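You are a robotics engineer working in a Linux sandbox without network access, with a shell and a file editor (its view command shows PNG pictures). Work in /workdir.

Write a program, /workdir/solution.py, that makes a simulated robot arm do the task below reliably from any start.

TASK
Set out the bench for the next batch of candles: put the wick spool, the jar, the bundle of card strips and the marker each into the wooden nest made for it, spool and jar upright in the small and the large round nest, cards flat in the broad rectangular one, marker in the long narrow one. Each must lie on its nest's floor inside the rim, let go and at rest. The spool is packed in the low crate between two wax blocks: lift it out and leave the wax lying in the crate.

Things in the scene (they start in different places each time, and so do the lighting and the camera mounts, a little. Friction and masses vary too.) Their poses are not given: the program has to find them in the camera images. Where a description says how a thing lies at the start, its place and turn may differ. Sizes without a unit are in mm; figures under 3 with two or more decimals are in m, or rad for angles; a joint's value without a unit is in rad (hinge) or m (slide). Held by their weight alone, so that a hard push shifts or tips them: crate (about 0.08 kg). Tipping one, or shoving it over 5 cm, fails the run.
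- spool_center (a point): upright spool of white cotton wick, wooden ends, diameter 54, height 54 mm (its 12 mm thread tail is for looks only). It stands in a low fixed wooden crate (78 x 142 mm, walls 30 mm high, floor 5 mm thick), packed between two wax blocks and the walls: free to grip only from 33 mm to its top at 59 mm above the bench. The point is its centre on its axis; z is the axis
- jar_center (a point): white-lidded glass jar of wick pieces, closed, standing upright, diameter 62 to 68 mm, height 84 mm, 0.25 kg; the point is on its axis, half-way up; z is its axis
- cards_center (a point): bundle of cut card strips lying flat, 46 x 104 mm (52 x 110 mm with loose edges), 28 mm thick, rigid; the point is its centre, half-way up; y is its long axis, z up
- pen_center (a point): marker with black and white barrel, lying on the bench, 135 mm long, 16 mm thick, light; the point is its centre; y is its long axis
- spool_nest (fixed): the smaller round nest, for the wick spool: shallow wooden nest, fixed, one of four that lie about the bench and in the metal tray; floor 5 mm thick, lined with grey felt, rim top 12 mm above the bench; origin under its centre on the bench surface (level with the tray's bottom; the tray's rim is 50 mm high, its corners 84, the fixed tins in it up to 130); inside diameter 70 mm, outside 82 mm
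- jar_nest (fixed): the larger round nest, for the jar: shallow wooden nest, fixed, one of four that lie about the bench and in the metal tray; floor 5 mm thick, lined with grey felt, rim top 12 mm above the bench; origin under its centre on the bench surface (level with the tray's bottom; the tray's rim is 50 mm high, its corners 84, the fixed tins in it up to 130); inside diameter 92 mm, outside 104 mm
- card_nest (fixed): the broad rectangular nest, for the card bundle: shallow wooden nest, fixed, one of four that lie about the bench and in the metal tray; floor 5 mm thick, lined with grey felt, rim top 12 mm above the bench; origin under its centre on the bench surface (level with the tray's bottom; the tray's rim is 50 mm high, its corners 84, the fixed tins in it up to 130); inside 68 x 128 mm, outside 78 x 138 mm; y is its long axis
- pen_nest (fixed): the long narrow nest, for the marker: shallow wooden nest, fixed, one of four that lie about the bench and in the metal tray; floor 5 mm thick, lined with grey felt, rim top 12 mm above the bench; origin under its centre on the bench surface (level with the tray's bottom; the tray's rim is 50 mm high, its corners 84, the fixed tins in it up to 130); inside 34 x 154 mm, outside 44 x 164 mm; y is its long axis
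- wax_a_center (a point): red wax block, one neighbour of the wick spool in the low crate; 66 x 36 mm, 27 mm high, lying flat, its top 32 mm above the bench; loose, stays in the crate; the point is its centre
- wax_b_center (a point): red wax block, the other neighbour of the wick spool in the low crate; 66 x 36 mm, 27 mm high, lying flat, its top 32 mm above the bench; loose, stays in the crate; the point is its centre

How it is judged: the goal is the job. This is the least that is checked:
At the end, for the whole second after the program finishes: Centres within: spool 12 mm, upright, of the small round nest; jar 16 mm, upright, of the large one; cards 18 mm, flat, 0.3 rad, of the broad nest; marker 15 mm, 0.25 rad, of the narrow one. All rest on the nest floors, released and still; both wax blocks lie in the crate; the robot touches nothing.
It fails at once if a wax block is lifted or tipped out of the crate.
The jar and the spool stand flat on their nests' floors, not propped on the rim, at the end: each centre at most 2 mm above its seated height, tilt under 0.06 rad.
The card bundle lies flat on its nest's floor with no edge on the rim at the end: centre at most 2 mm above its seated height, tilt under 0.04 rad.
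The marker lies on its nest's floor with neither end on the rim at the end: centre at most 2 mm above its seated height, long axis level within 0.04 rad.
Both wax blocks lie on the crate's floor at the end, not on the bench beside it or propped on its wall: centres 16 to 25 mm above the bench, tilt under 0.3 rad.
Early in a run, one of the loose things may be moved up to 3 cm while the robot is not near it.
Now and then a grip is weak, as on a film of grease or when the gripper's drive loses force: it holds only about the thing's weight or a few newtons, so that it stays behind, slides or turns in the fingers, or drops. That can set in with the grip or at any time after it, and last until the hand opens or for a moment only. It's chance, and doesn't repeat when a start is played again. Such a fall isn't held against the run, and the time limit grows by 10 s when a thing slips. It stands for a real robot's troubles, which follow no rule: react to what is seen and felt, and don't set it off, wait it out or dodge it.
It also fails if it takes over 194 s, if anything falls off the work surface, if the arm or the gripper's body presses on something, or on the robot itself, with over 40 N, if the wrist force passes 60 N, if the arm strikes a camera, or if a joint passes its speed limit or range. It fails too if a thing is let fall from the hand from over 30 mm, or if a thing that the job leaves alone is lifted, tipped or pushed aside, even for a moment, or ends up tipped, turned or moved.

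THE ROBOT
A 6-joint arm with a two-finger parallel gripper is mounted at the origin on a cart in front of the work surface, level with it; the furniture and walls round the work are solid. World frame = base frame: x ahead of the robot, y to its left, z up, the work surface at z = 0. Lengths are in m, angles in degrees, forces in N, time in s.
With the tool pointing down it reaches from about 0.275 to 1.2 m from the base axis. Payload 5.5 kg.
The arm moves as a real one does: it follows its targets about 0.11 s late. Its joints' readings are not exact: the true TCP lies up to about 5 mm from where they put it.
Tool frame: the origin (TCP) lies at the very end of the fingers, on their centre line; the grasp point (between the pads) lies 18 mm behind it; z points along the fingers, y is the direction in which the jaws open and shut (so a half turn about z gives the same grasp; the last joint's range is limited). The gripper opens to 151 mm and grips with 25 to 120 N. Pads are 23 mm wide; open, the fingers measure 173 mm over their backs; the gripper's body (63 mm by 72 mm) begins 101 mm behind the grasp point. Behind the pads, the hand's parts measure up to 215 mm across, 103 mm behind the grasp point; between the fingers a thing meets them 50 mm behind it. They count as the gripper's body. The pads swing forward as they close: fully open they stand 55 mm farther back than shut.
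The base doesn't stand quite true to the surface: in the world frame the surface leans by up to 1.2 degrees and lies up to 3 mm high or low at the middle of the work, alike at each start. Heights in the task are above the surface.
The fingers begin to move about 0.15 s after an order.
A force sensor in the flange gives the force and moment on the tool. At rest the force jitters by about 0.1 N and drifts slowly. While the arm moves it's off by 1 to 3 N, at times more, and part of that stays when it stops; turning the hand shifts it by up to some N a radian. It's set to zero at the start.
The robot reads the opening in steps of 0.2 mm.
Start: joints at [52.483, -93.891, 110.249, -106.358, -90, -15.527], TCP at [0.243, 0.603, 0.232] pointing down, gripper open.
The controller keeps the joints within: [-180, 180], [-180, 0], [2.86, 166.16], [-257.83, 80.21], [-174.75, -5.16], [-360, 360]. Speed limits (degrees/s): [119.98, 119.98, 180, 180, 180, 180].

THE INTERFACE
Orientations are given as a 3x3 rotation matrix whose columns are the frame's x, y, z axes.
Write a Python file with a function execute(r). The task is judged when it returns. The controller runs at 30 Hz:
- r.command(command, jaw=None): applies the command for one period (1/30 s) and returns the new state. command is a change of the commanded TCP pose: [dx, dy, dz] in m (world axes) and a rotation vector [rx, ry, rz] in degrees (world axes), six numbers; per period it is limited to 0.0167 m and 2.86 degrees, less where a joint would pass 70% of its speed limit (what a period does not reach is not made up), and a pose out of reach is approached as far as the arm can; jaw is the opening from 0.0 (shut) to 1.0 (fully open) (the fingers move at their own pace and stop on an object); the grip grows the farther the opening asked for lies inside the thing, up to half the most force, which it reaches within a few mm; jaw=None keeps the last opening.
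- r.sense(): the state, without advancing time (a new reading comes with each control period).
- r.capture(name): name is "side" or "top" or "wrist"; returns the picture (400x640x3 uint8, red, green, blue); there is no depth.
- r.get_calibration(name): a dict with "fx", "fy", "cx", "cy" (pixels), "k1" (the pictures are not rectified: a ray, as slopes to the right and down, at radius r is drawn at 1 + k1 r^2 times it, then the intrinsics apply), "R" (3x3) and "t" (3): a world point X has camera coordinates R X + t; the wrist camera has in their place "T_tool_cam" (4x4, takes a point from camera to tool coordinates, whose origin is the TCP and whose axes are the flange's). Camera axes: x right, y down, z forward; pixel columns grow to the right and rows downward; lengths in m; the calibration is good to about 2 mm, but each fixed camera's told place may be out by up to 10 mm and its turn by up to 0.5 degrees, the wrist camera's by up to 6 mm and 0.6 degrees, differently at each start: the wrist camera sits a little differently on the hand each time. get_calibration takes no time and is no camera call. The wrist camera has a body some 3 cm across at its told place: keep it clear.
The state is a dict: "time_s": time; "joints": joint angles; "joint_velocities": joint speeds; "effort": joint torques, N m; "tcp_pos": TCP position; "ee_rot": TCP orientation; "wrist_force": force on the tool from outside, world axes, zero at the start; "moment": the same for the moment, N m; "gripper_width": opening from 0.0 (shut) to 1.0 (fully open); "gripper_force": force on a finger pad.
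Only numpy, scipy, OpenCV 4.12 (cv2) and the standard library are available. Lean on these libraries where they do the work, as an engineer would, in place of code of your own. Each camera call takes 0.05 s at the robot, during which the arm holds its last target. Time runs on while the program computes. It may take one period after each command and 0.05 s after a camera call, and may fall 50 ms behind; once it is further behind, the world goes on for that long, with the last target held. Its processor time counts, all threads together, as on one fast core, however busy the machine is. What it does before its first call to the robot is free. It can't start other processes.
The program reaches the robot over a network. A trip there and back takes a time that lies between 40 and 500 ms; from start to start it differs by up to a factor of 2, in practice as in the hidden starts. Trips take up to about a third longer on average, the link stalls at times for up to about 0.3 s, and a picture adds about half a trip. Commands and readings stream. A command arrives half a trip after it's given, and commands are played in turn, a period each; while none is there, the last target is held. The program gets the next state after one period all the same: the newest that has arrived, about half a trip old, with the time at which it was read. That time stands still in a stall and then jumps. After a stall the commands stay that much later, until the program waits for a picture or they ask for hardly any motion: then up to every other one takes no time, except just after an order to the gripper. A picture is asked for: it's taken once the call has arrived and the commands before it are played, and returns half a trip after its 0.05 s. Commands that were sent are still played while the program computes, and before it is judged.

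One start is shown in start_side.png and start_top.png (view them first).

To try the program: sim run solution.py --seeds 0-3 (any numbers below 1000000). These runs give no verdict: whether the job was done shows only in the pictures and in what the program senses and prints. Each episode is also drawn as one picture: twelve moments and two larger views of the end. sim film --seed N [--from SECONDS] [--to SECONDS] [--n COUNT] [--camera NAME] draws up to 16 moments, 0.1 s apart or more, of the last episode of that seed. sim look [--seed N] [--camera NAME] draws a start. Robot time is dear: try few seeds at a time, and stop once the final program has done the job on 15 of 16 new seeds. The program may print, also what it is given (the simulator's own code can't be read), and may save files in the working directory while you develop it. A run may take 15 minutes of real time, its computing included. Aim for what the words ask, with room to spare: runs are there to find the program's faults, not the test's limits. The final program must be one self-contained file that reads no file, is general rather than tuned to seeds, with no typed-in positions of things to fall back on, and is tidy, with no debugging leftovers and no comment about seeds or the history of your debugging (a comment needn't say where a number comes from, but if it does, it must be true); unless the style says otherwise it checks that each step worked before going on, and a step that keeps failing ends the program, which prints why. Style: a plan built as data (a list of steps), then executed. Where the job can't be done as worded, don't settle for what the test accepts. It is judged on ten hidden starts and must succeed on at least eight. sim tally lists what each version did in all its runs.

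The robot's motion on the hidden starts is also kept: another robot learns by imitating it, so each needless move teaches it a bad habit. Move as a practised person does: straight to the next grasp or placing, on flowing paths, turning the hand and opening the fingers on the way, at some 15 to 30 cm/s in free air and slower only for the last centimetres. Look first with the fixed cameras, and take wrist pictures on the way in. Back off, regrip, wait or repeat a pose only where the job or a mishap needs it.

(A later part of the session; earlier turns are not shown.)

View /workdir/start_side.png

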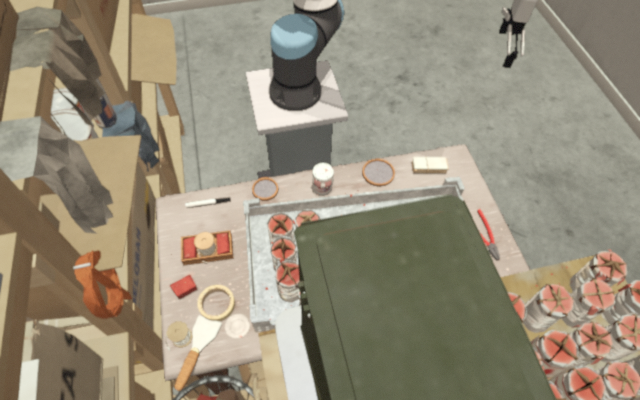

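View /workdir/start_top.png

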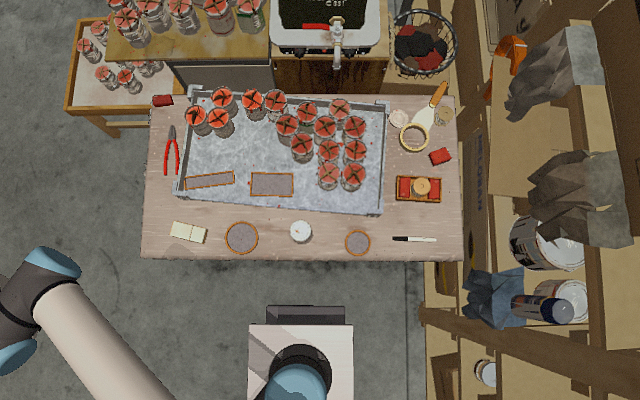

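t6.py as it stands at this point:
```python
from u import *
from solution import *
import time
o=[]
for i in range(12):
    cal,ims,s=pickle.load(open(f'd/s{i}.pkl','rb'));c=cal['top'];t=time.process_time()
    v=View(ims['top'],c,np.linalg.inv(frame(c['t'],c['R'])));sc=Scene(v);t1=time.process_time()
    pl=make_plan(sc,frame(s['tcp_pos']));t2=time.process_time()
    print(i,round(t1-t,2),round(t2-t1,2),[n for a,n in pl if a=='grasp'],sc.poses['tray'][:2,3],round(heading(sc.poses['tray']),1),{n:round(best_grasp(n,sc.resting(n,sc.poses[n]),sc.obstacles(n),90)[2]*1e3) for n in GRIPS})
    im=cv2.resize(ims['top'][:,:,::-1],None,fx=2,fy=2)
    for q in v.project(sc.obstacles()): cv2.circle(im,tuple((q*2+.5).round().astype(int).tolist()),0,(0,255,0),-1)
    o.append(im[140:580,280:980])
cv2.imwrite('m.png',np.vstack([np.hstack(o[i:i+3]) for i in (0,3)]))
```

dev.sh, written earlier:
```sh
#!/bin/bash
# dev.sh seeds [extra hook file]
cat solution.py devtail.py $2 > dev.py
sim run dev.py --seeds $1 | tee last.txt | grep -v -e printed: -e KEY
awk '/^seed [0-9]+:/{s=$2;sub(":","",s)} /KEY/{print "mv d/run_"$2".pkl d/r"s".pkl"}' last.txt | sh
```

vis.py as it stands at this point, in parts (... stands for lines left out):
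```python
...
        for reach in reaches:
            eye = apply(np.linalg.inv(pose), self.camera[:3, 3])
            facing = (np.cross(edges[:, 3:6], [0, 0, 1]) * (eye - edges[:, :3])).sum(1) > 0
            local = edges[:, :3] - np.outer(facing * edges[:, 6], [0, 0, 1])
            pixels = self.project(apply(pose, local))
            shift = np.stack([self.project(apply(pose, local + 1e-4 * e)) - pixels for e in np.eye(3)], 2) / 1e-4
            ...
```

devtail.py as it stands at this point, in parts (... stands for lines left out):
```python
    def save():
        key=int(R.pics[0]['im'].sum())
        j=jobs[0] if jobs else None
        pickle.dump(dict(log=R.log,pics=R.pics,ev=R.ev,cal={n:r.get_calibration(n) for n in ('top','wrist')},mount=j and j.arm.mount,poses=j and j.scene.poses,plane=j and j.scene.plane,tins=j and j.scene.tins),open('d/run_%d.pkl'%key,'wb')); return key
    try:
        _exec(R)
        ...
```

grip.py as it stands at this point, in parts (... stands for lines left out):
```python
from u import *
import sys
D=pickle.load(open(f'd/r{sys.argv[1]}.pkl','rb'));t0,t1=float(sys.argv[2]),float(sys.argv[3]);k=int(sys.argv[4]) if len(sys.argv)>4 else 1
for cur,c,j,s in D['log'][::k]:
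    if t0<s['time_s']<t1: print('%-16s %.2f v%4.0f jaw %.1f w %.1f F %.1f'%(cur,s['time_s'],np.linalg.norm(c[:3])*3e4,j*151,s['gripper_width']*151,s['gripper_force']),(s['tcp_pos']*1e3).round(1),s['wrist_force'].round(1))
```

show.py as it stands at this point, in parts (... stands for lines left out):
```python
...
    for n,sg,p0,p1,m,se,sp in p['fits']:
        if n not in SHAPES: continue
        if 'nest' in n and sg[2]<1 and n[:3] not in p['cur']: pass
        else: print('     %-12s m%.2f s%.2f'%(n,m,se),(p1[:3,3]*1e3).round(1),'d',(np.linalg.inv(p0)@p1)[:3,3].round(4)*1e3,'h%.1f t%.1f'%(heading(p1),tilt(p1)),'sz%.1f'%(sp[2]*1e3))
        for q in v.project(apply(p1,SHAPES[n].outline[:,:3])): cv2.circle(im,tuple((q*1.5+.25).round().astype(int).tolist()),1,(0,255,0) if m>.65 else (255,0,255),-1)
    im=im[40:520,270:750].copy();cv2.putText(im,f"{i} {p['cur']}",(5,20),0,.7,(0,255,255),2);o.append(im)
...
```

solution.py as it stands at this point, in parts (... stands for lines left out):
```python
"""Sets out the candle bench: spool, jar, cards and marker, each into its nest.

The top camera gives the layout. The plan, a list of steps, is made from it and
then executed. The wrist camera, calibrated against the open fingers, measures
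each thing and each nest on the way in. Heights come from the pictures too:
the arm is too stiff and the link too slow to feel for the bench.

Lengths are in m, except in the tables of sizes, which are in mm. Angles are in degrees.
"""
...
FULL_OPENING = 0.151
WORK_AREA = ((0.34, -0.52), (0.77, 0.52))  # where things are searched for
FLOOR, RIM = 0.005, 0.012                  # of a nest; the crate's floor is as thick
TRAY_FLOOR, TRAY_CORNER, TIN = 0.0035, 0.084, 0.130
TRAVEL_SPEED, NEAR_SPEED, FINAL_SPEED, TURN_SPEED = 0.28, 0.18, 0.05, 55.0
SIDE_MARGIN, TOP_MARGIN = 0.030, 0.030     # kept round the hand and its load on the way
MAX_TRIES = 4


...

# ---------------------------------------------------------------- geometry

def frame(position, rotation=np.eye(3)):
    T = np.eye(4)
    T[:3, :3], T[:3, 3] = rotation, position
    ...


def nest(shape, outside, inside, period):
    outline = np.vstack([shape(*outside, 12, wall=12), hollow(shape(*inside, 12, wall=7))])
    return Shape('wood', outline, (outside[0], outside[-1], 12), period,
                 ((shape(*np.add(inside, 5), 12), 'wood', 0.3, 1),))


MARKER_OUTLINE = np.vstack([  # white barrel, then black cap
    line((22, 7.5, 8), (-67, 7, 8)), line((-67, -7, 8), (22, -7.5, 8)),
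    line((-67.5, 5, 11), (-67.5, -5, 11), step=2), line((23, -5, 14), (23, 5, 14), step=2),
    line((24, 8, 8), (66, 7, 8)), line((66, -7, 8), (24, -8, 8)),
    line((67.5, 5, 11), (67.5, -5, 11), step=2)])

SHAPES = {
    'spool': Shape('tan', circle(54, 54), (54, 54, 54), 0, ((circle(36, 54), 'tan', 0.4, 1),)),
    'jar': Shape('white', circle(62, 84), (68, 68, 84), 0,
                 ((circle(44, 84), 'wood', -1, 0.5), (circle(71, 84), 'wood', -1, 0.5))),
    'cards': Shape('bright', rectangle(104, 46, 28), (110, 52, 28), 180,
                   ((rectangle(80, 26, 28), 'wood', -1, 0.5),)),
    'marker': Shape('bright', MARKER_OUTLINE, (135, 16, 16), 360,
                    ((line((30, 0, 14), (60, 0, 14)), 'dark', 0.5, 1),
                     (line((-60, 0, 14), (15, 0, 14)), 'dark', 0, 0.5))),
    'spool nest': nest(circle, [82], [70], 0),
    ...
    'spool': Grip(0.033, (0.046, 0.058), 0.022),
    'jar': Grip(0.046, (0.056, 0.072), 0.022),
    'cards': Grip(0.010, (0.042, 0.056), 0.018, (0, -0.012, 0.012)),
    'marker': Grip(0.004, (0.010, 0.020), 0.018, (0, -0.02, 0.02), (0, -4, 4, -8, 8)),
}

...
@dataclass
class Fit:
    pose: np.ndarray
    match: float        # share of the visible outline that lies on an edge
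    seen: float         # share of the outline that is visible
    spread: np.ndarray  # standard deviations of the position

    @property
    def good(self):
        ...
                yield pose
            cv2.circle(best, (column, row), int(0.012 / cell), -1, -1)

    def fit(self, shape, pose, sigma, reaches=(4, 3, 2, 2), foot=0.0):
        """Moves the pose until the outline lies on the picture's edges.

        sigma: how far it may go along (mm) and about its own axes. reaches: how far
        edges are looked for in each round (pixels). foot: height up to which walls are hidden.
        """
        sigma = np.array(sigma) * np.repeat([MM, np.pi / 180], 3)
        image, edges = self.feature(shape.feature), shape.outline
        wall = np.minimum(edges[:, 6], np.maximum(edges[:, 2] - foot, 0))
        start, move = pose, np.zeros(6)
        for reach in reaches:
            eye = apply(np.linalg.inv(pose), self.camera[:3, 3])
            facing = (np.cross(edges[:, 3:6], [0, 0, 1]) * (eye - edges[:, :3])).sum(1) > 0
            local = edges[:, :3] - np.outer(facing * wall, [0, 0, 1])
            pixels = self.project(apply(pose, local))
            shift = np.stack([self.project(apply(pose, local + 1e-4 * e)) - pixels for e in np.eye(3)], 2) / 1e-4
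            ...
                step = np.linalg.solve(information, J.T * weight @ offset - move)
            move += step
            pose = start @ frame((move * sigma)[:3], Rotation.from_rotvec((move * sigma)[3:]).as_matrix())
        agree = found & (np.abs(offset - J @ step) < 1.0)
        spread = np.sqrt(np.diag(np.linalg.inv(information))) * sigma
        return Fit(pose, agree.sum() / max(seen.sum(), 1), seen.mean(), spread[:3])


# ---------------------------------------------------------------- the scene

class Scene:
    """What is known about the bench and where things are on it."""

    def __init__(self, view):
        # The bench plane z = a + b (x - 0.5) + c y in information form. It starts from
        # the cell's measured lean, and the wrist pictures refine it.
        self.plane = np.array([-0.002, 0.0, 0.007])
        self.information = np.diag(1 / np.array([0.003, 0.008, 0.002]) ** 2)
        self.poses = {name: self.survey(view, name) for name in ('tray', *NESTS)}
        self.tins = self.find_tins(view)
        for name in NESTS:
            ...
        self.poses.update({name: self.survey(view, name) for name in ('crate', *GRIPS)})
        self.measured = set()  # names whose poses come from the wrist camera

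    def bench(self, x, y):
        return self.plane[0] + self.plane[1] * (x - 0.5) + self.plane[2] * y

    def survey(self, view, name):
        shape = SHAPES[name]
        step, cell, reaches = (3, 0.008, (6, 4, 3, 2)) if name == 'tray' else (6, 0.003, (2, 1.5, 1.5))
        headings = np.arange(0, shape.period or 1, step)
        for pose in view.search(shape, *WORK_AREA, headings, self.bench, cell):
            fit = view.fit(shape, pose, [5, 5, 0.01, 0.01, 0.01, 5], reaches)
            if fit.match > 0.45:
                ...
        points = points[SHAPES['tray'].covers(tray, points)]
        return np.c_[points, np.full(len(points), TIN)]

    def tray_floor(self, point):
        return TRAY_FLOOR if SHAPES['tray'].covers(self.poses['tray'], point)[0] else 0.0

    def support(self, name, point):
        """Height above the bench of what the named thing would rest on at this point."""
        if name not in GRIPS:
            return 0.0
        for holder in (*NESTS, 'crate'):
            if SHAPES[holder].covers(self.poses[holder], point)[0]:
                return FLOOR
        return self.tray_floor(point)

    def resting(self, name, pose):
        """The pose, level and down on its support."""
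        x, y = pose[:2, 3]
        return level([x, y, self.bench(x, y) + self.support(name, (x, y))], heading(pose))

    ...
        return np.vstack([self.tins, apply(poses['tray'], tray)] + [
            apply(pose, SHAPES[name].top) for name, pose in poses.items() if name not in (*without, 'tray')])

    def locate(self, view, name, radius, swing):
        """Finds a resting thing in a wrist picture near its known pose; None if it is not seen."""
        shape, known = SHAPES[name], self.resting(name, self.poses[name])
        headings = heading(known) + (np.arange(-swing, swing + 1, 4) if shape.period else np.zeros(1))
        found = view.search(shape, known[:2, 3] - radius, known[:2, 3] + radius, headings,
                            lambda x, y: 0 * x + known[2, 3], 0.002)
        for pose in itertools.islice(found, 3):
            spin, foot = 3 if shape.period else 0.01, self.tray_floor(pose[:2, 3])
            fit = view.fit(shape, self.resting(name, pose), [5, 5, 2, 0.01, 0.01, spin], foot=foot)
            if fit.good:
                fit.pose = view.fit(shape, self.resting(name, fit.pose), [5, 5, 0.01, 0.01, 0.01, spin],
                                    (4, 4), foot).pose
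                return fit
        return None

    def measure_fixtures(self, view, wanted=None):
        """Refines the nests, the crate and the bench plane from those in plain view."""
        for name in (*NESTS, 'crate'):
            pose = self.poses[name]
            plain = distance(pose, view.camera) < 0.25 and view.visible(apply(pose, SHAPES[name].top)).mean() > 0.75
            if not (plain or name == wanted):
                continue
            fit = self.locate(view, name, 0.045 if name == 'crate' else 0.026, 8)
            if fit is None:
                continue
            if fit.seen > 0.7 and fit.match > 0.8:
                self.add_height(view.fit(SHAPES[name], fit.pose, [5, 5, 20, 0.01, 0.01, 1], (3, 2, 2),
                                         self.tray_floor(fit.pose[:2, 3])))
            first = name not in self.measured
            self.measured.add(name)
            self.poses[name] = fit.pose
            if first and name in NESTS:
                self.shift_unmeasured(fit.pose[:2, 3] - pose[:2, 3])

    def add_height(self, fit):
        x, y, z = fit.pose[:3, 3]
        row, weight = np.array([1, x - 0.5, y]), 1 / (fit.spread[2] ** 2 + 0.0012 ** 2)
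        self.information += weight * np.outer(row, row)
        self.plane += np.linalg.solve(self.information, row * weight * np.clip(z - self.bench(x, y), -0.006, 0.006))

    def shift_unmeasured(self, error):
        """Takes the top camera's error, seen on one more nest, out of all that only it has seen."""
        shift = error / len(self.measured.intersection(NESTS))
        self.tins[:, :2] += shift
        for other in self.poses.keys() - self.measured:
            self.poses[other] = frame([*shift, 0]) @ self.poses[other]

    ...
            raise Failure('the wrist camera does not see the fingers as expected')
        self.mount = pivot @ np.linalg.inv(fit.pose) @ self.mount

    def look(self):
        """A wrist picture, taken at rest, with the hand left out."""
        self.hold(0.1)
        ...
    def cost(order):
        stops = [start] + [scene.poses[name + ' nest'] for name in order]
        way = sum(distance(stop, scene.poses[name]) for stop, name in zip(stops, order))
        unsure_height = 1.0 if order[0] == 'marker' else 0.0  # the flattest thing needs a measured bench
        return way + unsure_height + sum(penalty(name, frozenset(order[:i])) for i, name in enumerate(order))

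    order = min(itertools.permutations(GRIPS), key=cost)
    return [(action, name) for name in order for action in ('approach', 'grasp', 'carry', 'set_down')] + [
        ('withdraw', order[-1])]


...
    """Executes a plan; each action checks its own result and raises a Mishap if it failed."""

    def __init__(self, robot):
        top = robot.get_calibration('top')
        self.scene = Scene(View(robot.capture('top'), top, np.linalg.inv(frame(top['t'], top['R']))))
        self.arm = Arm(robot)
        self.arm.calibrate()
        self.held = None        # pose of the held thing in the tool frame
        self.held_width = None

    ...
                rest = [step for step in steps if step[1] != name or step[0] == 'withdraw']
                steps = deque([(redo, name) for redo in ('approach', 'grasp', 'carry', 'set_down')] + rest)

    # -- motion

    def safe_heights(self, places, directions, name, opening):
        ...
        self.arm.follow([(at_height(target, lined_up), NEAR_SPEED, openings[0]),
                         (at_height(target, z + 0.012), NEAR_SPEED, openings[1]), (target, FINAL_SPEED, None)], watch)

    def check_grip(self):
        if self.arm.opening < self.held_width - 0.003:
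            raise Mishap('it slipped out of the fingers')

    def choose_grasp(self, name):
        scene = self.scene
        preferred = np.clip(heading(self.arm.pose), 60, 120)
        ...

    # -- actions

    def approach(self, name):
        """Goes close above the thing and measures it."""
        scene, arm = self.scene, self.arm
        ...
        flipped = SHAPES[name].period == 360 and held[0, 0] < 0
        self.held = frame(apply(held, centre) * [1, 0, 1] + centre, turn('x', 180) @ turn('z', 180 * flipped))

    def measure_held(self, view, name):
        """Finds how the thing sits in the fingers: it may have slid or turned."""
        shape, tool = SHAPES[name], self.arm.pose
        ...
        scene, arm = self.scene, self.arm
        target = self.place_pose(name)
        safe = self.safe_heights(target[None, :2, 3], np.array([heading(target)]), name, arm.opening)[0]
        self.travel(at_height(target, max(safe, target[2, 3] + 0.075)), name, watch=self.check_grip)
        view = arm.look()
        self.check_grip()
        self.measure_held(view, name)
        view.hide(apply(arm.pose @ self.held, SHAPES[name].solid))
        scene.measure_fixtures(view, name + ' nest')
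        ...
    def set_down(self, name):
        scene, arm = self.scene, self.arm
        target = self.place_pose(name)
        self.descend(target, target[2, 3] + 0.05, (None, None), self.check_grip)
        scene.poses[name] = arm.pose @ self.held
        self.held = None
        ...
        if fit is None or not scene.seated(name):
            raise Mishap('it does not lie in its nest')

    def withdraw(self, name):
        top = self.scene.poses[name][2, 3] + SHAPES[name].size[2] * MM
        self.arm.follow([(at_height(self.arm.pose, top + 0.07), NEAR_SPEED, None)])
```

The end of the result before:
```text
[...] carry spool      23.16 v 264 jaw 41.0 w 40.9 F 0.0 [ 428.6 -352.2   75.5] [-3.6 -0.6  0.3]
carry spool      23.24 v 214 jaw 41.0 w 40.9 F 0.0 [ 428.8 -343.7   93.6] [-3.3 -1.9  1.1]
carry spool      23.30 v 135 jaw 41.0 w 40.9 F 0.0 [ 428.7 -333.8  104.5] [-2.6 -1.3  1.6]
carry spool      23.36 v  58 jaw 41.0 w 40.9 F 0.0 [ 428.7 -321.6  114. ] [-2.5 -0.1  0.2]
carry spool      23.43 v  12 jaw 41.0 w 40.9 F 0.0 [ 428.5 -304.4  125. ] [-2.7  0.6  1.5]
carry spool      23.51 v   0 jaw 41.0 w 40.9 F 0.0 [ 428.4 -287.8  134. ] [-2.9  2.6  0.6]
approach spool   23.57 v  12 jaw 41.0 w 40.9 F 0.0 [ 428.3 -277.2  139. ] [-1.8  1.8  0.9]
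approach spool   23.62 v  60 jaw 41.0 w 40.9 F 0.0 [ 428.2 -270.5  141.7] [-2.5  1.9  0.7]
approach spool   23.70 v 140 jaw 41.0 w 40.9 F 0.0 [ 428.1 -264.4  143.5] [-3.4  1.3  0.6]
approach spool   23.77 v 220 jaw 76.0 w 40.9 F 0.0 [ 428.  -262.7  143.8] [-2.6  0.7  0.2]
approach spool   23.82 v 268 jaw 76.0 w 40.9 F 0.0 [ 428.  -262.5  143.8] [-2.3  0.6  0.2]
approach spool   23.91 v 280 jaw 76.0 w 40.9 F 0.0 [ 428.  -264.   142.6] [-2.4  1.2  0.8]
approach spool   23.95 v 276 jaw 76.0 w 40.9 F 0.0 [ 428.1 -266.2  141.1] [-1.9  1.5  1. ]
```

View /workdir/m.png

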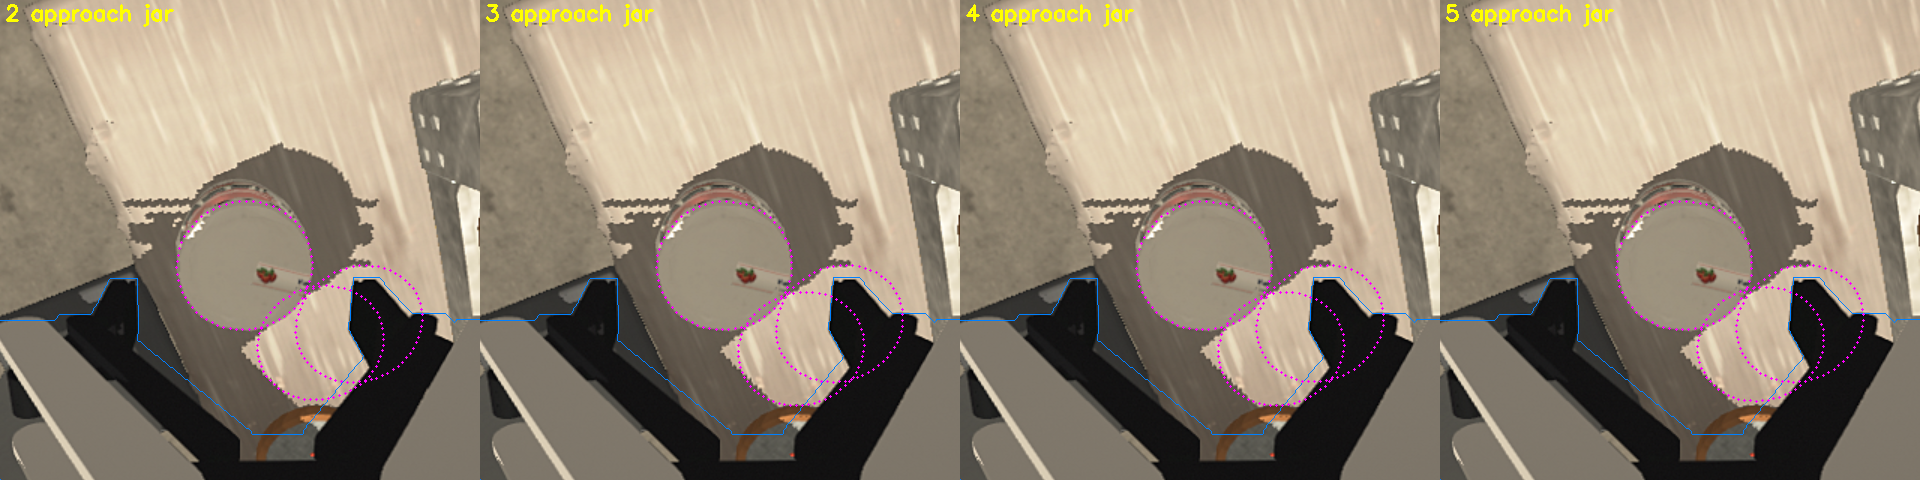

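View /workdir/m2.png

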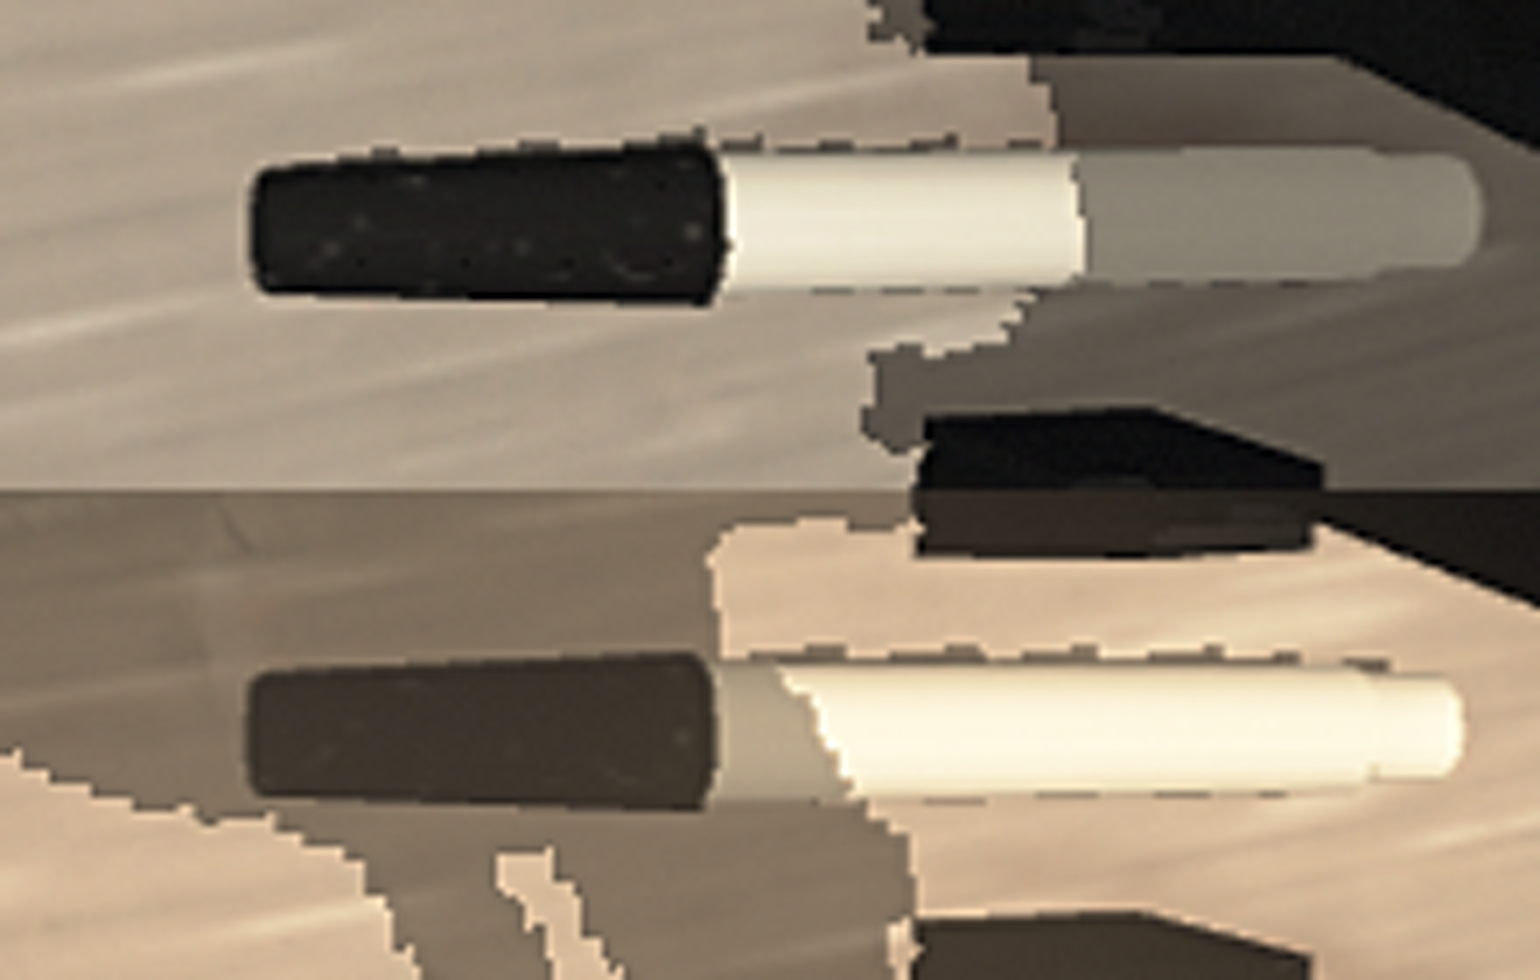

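```bash
cd /workdir; python3 - <<'E'
exec(open('ed.py').read())
between("The top camera gives","Lengths are in m",'''The top camera gives the layout. The plan, a list of steps, is made from it and
then executed. The wrist camera, calibrated against the open fingers, measures
each thing and each nest on the way in and checks each placing.

''')
rep("TRAY_FLOOR, TRAY_CORNER, TIN = 0.0035, 0.084, 0.130","TRAY_CORNER, TIN = 0.084, 0.130")
rep("def frame(position",'''def bench(x, y):
    """Height of the bench, whose lean is the same at each start; measured by touch."""
    return -0.002 + 0.0 * x + 0.0072 * y


def frame(position''')
between("        # The bench plane z","        self.poses = {name: self.survey","")
between("    def bench(self","    def survey","")
s=s.replace("self.bench","bench")
between("    def tray_floor","    def support","")
rep("        return self.tray_floor(point)\n","        return 0.0\n")
rep("shape(*outside, 12, wall=12)","shape(*outside, 12, wall=10)")
rep("reaches=(4, 3, 2, 2), foot=0.0)","reaches=(4, 3, 2, 2))")
rep(" foot: height up to which walls are hidden.","")
rep("        wall = np.minimum(edges[:, 6], np.maximum(edges[:, 2] - foot, 0))\n","")
rep("facing * wall,","facing * edges[:, 6],")
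between("        agree = found &","# ---------------------------------------------------------------- the scene",'''        tolerance = max(1.0, 0.001 * self.calibration['fx'] / np.linalg.norm(eye))
        agree = found & (np.abs(offset - J @ step) < tolerance)
        return Fit(pose, agree.sum() / max(seen.sum(), 1), seen.mean())


''')
rep("    spread: np.ndarray  # standard deviations of the position\n","")
rep("""    match: float        # share""","    match: float  # share");rep("    seen: float         # share","    seen: float   # share")
between("MARKER_OUTLINE =","SHAPES = {",'''MARKER_OUTLINE = np.vstack([  # white barrel, then black cap
    line((21, 7, 8), (-57, 6.8, 8)), line((-57, -6.8, 8), (21, -7, 8)),
    line((-67, 4, 11), (-67, -4, 11), step=1.5), line((23, -5, 14), (23, 5, 14), step=1.5),
    line((25, -7.7, 8), (66, -6, 8)), line((66, 6, 8), (25, 7.7, 8)),
    line((68, 4, 8), (68, -4, 8), step=1.5)])

''')
rep("line((25, -7.7, 8), (66, -6, 8)), line((66, 6, 8), (25, 7.7, 8)),","line((25, 7.7, 8), (66, 6, 8)), line((66, -6, 8), (25, -7.7, 8)),")
rep("'dark', 0.5, 1)","'dark', 0.35, 1)")
rep("Shape('tan', circle(54, 54), (54, 54, 54), 0, ((","Shape('tan', np.vstack([circle(54.6, 54), circle(54.6, 54, wall=52)[::2]]), (54, 54, 54), 0,\n                   ((")
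rep("Shape('bright', rectangle(104, 46, 28)","Shape('white', rectangle(104, 46, 28)")
rep("(0.010, 0.020), 0.018,","(0.007, 0.018), 0.018,")
between("    def locate(","    def shift_unmeasured",'''    def locate(self, view, name, radius, swing):
        """Finds a resting thing in a wrist picture near its known pose; None if it is not seen."""
        shape, known = SHAPES[name], self.resting(name, self.poses[name])
        headings = heading(known) + (np.arange(-swing, swing + 1, 4) if shape.period else np.zeros(1))
        found = view.search(shape, known[:2, 3] - radius, known[:2, 3] + radius, headings,
                            lambda x, y: 0 * x + known[2, 3], 0.002)
        for pose in itertools.islice(found, 3):
            fit = view.fit(shape, self.resting(name, pose), [5, 5, 0.3, 0.01, 0.01, 3 if shape.period else 0.01])
            if fit.good:
                return self.resting(name, fit.pose)
        return None

    def locate_fallen(self, view, name, centre, radius):
        """Finds a thing that may lie any way round, or propped on something; None if it is not seen."""
        shape, fits = SHAPES[name], []
        spin = 5 if shape.period else 0.01
        for lift in (0.004, 0.025, TIN):
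            found = view.search(shape, centre - radius, centre + radius, np.arange(0, shape.period or 1, 6),
                                lambda x, y: bench(x, y) + lift, 0.003)
            fits += [view.fit(shape, pose, [8, 8, 12, 0.01 if name == 'marker' else 10, 10, spin], (8, 5, 3, 2, 2))
                     for pose in itertools.islice(found, 3)]
        fit = min((fit for fit in fits if fit.good and view.shows(shape, fit.pose)), key=Fit.rank, default=None)
        if fit is None:
            return None
        resting = self.resting(name, fit.pose)
        if fit.pose[2, 3] < resting[2, 3] + 0.005 and tilt(fit.pose) < 4:
            return view.fit(shape, resting, [5, 5, 0.01, 0.01, 0.01, spin], (6, 4, 2)).pose
        return fit.pose

    def measure_fixtures(self, view, wanted=None):
        """Refines the poses of the nests and the crate that are in plain view, and of the wanted one."""
        for name in (*NESTS, 'crate'):
            old = self.poses[name]
            plain = distance(old, view.camera) < 0.25 and view.visible(apply(old, SHAPES[name].top)).mean() > 0.75
            if name != wanted and (name in self.measured or not plain):
                continue
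            pose = self.locate(view, name, 0.045 if name == 'crate' else 0.026, 8)
            if pose is not None:
                first = name not in self.measured
                self.measured.add(name)
                self.poses[name] = pose
                if first and name in NESTS:
                    self.shift_unmeasured(pose[:2, 3] - old[:2, 3])

''')
between("        self.held = None        # pose","    # -- motion",'''        self.home = self.arm.pose  # out of the top camera's way
        self.held = None           # pose of the held thing in the tool frame
        self.held_width = None
        self.fallen = set()        # things that may no longer lie as they should

    def run(self, plan):
        steps, tries = deque(plan), Counter()
        while steps:
            action, name = steps.popleft()
            try:
                getattr(self, action)(name)
            except Mishap as mishap:
                tries[name] += 1
                print(f'{action} {name}: {mishap}')
                if tries[name] >= MAX_TRIES:
                    raise Failure(f'the {name} went wrong {MAX_TRIES} times, last: {mishap}') from None
                rest = [step for step in steps if step[1] != name or step[0] == 'withdraw']
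                steps = deque([(redo, name) for redo in ('find', *TRANSFER)] + rest)

''')
rep("for action in ('approach', 'grasp', 'carry', 'set_down')] + [\n        ('withdraw', order[-1])]","for action in TRANSFER] + [('withdraw', order[-1])]")
rep("MAX_TRIES = 4","TRANSFER = ('approach', 'grasp', 'carry', 'set_down')\nMAX_TRIES = 4")
rep("""        unsure_height = 1.0 if order[0] == 'marker' else 0.0  # the flattest thing needs a measured bench
        return way + unsure_height + sum(""","        return way + sum(")
rep("        top = robot.get_calibration('top')\n        self.scene = Scene(View(robot.capture('top'), top, np.linalg.inv(frame(top['t'], top['R']))))\n        self.arm = Arm(robot)\n",
"        self.arm = Arm(robot)\n        self.scene = Scene(self.arm.look_from_top())\n")
rep("    def look(self):",'''    def look_from_top(self):
        top = self.robot.get_calibration('top')
        return View(self.robot.capture('top'), top, np.linalg.inv(frame(top['t'], top['R'])))

    def look(self):''')
between("    def check_grip","    def choose_grasp",'''    def check_grip(self, name):
        if self.arm.opening < self.held_width - 0.003:
            self.scene.poses[name] = frame(self.arm.state['tcp_pos'], self.arm.state['ee_rot']) @ self.held
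            self.held = None
            raise Mishap('it slipped out of the fingers')

''')
rep("watch=self.check_grip)","watch=lambda: self.check_grip(name))")
rep("        self.check_grip()\n","        self.check_grip(name)\n")
between("    def approach(","    def measure_held",'''    def find(self, name):
        """Looks for the thing round the place where it was lost, and failing that from the top."""
        scene, arm = self.scene, self.arm
        self.fallen.add(name)
        last = scene.poses.pop(name)
        direction = np.clip(heading(arm.pose), 60, 120)
        vantage = pointing_down([*last[:2, 3], 0.16], direction) @ frame([-0.04, 0, 0])
        self.travel(vantage, name, 0.09)
        pose = scene.locate_fallen(arm.look(), name, last[:2, 3], 0.15)
        if pose is None:
            self.travel(self.home, name)
            arm.hold(0.1)
            pose = scene.locate_fallen(arm.look_from_top(), name, np.mean(WORK_AREA, 0), np.ptp(WORK_AREA, 0) / 2)
        if pose is None:
            raise Failure(f'the {name} is lost, or lies in a way that cannot be put right')
        scene.poses[name] = pose

    def approach(self, name):
        """Goes close above the thing and measures it."""
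        scene, arm = self.scene, self.arm
        if name not in self.fallen:
            scene.poses[name] = scene.resting(name, scene.poses[name])
        tool, opening, _ = self.choose_grasp(name)
        top = apply(scene.poses[name], SHAPES[name].top)[:, 2].max()
        tool, obstacles = at_height(tool, top + 0.025 - retreat(opening)), scene.obstacles(name)
        while clearance(frame([0, 0, -0.008]) @ tool, opening, obstacles) < 0.025:
            tool = frame([0, 0, 0.005]) @ tool
        self.travel(tool, name, opening)
        view = arm.look()
        if name in self.fallen:
            pose = scene.locate_fallen(view, name, scene.poses[name][:2, 3], 0.04)
        else:
            pose = scene.locate(view, name, 0.055, 32)
        if pose is None:
            raise Mishap('it is not where it was')
        scene.poses[name] = pose
        scene.measured.add(name)
        view.hide(apply(pose, SHAPES[name].solid))
        scene.measure_fixtures(view)

    def close(self, name):
        """Shuts the fingers on the thing; whether they hold it firmly."""
        arm, (least, most) = self.arm, GRIPS[name].width
        wide, widths = arm.opening, deque(maxlen=4)
        arm.jaw = least - 0.005
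        for _ in range(2 * RATE):
            time = arm.state['time_s']
            arm.step(arm.pose)
            if arm.state['time_s'] > time and arm.opening < wide - 0.002:
                widths.append(arm.opening)
            if arm.state['gripper_force'] > 55 or len(widths) == widths.maxlen and np.ptp(widths) < 0.0003:
                break
        return least <= arm.opening <= most and arm.state['gripper_force'] > 25

    def grasp(self, name):
        scene, arm = self.scene, self.arm
        tool, opening, gap = self.choose_grasp(name)
        if gap < -0.002:
            raise Failure(f'there is no room for the fingers beside the {name}')
        self.descend(tool, arm.pose[2, 3], (opening, None))
        for _ in range(2):
            if self.close(name):
                break
            report = f'the fingers closed to {arm.opening / MM:.0f} mm with {arm.state["gripper_force"]:.0f} N'
            print(f'grasp {name}: {report}')
            arm.jaw = opening
            arm.hold(0.7)
        else:
            raise Mishap('no firm grip')
        self.held_width = arm.opening
        held, centre = np.linalg.inv(arm.pose) @ scene.poses[name], SHAPES[name].centre
        flipped = SHAPES[name].period == 360 and held[0, 0] < 0
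        self.held = frame(apply(held, centre) * [1, 0, 1] + centre, turn('x', 180) @ turn('z', 180 * flipped))

''')
between("        self.descend(target, target[2, 3] + 0.05","    def withdraw",'''        self.descend(target, target[2, 3] + 0.05, (None, None), lambda: self.check_grip(name))
        scene.poses[name] = arm.pose @ self.held
        self.held = None
        arm.jaw = self.held_width + 0.014
        arm.hold(0.3)
        pose = scene.locate(arm.look(), name, 0.016, 12)
        if pose is not None:
            scene.poses[name] = pose
        if pose is None or not scene.seated(name):
            raise Mishap('it does not lie in its nest')

''')
save()
E
cat > devtail.py <<'E'

# ======== development harness (not part of the solution)
import pickle
_exec=execute
class _Rec:
    def __init__(s,r): s.r=r; s.cur=''; s.f=None; s.n=0; s.ev=[]
    def put(s,*a):
        pickle.dump(a,s.f); s.f.flush()
    def command(s,c,jaw=None):
        if 'CMD' in globals(): c,jaw=CMD(s,c,jaw)
        st=s.r.command(c,jaw); s.put('log',s.cur,[float(x) for x in c],jaw,st); return st
    def sense(s): return s.r.sense()
    def get_calibration(s,n): return s.r.get_calibration(n)
    def capture(s,n):
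        im=s.r.capture(n)
        if s.f is None:
            key=int(im.sum()); print('KEY',key); s.f=open('d/run_%d.pkl'%key,'wb'); s.put('cal',{n:s.r.get_calibration(n) for n in ('top','wrist')})
        s.put('pic',dict(cam=n,im=im,cur=s.cur,st=s.r.sense(),fits=[])); return im
def execute(r):
    np.set_printoptions(precision=1,suppress=True)
    R=_Rec(r); names={id(v):k for k,v in SHAPES.items()}; jobs=[]
    f0=View.fit
    def fit(self,shape,pose,sigma,*a,**k):
        f=f0(self,shape,pose,sigma,*a,**k)
        R.put('fit',self.camera,(names.get(id(shape),'other'),list(sigma),pose,f.pose,f.match,f.seen)); return f
    View.fit=fit
    def wrapm(n):
        m=getattr(Job,n)
        def w(self,name):
            if not jobs: jobs.append(self); R.job=self
            R.cur=n+' '+name; e=(R.cur,r.sense()['time_s'],dict(self.scene.poses),self.held,self.arm.pose,self.arm.mount,self.scene.tins); R.ev.append(e); R.put('ev',e)
            if 'HOOK' in globals(): HOOK(self,n,name,R)
            return m(self,name)
        setattr(Job,n,w)
    for n in ('approach','grasp','carry','set_down','withdraw','find'): wrapm(n)
    _exec(R)
    print('t=%.1f'%r.sense()['time_s'])
    if 'AFTER' in globals() and R.cur.startswith('withdraw'): R.cur='after'; AFTER(jobs[0],R)
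E
cat >> u.py <<'E'
def load(seed):
    D=dict(log=[],pics=[],ev=[]);f=open(f'd/r{seed}.pkl','rb')
    while True:
        try: a=pickle.load(f)
        except Exception: return D
        if a[0]=='log': D['log'].append((a[1],np.array(a[2]),a[3],a[4]))
        elif a[0]=='cal': D['cal']=a[1]
        elif a[0]=='pic': D['pics'].append(a[1])
        elif a[0]=='fit': D['pics'][-1]['camera']=a[1];D['pics'][-1]['fits'].append(a[2])
        elif a[0]=='ev': D['ev'].append(a[1])
E
mkdir -p d/old; mv d/r?.pkl d/old
sed -i "s/D=pickle.load(open(f'd\/r{sys.argv\[1\]}.pkl','rb'))/D=load(sys.argv[1])/; /print('plane'/d; s/,se,sp in/,se in/; s/,'sz%.1f'%(sp\[2\]\*1e3)//" show.py grip.py
sed -i "s/sc\.bench/bench/g; /R.ev.append/d" hook2.py
OMP_NUM_THREADS=1 python3 t6.py | head -12 && ./dev.sh 2-6 hook2.py
```

```text
0 1.67 0.07 ['marker', 'cards', 'jar', 'spool'] [0.6843 0.0589] 84.6 {'spool': 89, 'jar': 24, 'cards': 53, 'marker': 46}
1 3.91 0.13 ['marker', 'spool', 'cards', 'jar'] [0.6715 0.0726] 85.0 {'spool': 109, 'jar': 26, 'cards': 17, 'marker': 85}
2 0.99 0.25 ['cards', 'marker', 'spool', 'jar'] [0.687  0.0615] 84.8 {'spool': 23, 'jar': 29, 'cards': 22, 'marker': 9}
3 0.85 0.07 ['jar', 'marker', 'cards', 'spool'] [0.6788 0.052 ] 85.2 {'spool': 16, 'jar': 56, 'cards': 77, 'marker': 61}
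4 0.61 0.28 ['spool', 'cards', 'marker', 'jar'] [0.6703 0.062 ] 84.5 {'spool': 58, 'jar': 74, 'cards': 36, 'marker': 12}
5 0.61 0.1 ['marker', 'jar', 'cards', 'spool'] [0.677  0.0587] 84.6 {'spool': 45, 'jar': 52, 'cards': 20, 'marker': 48}
6 0.6 0.09 ['spool', 'marker', 'cards', 'jar'] [0.6783 0.0573] 85.2 {'spool': 55, 'jar': 1000, 'cards': 40, 'marker': 21}
7 1.73 0.29 ['spool', 'jar', 'cards', 'marker'] [0.6805 0.0611] 85.2 {'spool': 51, 'jar': 53, 'cards': 5, 'marker': 9}
8 0.67 0.07 ['spool', 'marker', 'cards', 'jar'] [0.6784 0.0548] 84.8 {'spool': 48, 'jar': 31, 'cards': 29, 'marker': 30}
9 0.77 0.12 ['jar', 'spool', 'cards', 'marker'] [0.6892 0.0629] 84.6 {'spool': 1000, 'jar': 65, 'cards': 12, 'marker': 11}
10 0.71 0.09 ['cards', 'marker', 'spool', 'jar'] [0.6782 0.0634] 84.8 {'spool': 22, 'jar': 100, 'cards': 39, 'marker': 57}
11 0.62 0.07 ['jar', 'marker', 'cards', 'spool'] [0.6659 0.0599] 85.0 {'spool': 15, 'jar': 51, 'cards': 68, 'marker': 72}
seed 2: ran (64.38 s, 0.48 s of it while the program computed)
  peaks (forces smoothed over 0.04 s; joint_speed as a share of its limit): {'wrist_N': 58.98, 'joint_speed': 0.36}
    set_down cards: it does not lie in its nest
    set_down cards: it does not lie in its nest
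    carry marker: moved [3.4 0.5 4.7] 5.35642283025769
    carry jar: moved [-3.6  0.3  5.7] 3.303935260551393
    All four things lie in their nests.
    t=48.7
    touch [430.  -88.8  -2.6] plane says -2.6
    touch [430.  376.2   0.8] plane says 0.7
seed 3: ran (30.51 s, 0.65 s of it while the program computed)
  peaks (forces smoothed over 0.04 s; joint_speed as a share of its limit): {'wrist_N': 14.5, 'joint_speed': 0.3}
    approach jar: it is not where it was
    carry jar: moved [-48.7  -0.7   0.1] 32.75344816717152
    set_down jar: it does not lie in its nest
    approach jar: it is not where it was
    approach jar: it is not where it was
    Stopped: the jar went wrong 4 times, last: it is not where it was.
    t=29.1
seed 4: ran (50.57 s, 0.73 s of it while the program computed)
  peaks (forces smoothed over 0.04 s; joint_speed as a share of its limit): {'wrist_N': 15.11, 'joint_speed': 0.38}
    carry marker: moved [3.6 0.9 4.4] 6.637698377433197
    set_down jar: it does not lie in its nest
    grasp jar: the fingers closed to 51 mm with 8 N
    grasp jar: the fingers closed to 51 mm with 8 N
    grasp jar: no firm grip
    approach jar: it is not where it was
    approach jar: it is not where it was
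    Stopped: the jar went wrong 4 times, last: it is not where it was.
    t=49.2
seed 5: ran (57.16 s, 0.51 s of it while the program computed)
  peaks (forces smoothed over 0.04 s; joint_speed as a share of its limit): {'wrist_N': 25.42, 'joint_speed': 0.31}
    set_down cards: it does not lie in its nest
    All four things lie in their nests.
    t=42.0
    touch [426.6 372.6   0.8] plane says 0.7
    touch [425.7  25.1  -1.8] plane says -1.8
seed 6: ran (37.93 s, 0.59 s of it while the program computed)
  peaks (forces smoothed over 0.04 s; joint_speed as a share of its limit): {'wrist_N': 34.68, 'joint_speed': 0.3}
    carry marker: moved [2.8 0.8 3.6] 4.7565041905368
    set_down marker: it does not lie in its nest
    grasp marker: the fingers closed to 5 mm with 48 N
    grasp marker: the fingers closed to 5 mm with 48 N
    grasp marker: no firm grip
    grasp marker: the fingers closed to 5 mm with 48 N
    grasp marker: the fingers closed to 5 mm with 48 N
    grasp marker: no firm grip
    grasp marker: the fingers closed to 5 mm with 55 N
    grasp marker: the fingers closed to 5 mm with 59 N
    grasp marker: no firm grip
    Stopped: the marker went wrong 4 times, last: no firm grip.
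    t=36.4
seed 2 drawn, picture: /workdir/pics/film_39_2.png
seed 3 drawn, picture: /workdir/pics/film_39_3.png
seed 4 drawn, picture: /workdir/pics/film_39_4.png
seed 5 drawn, picture: /workdir/pics/film_39_5.png
seed 6 drawn, picture: /workdir/pics/film_39_6.png
5 run
```

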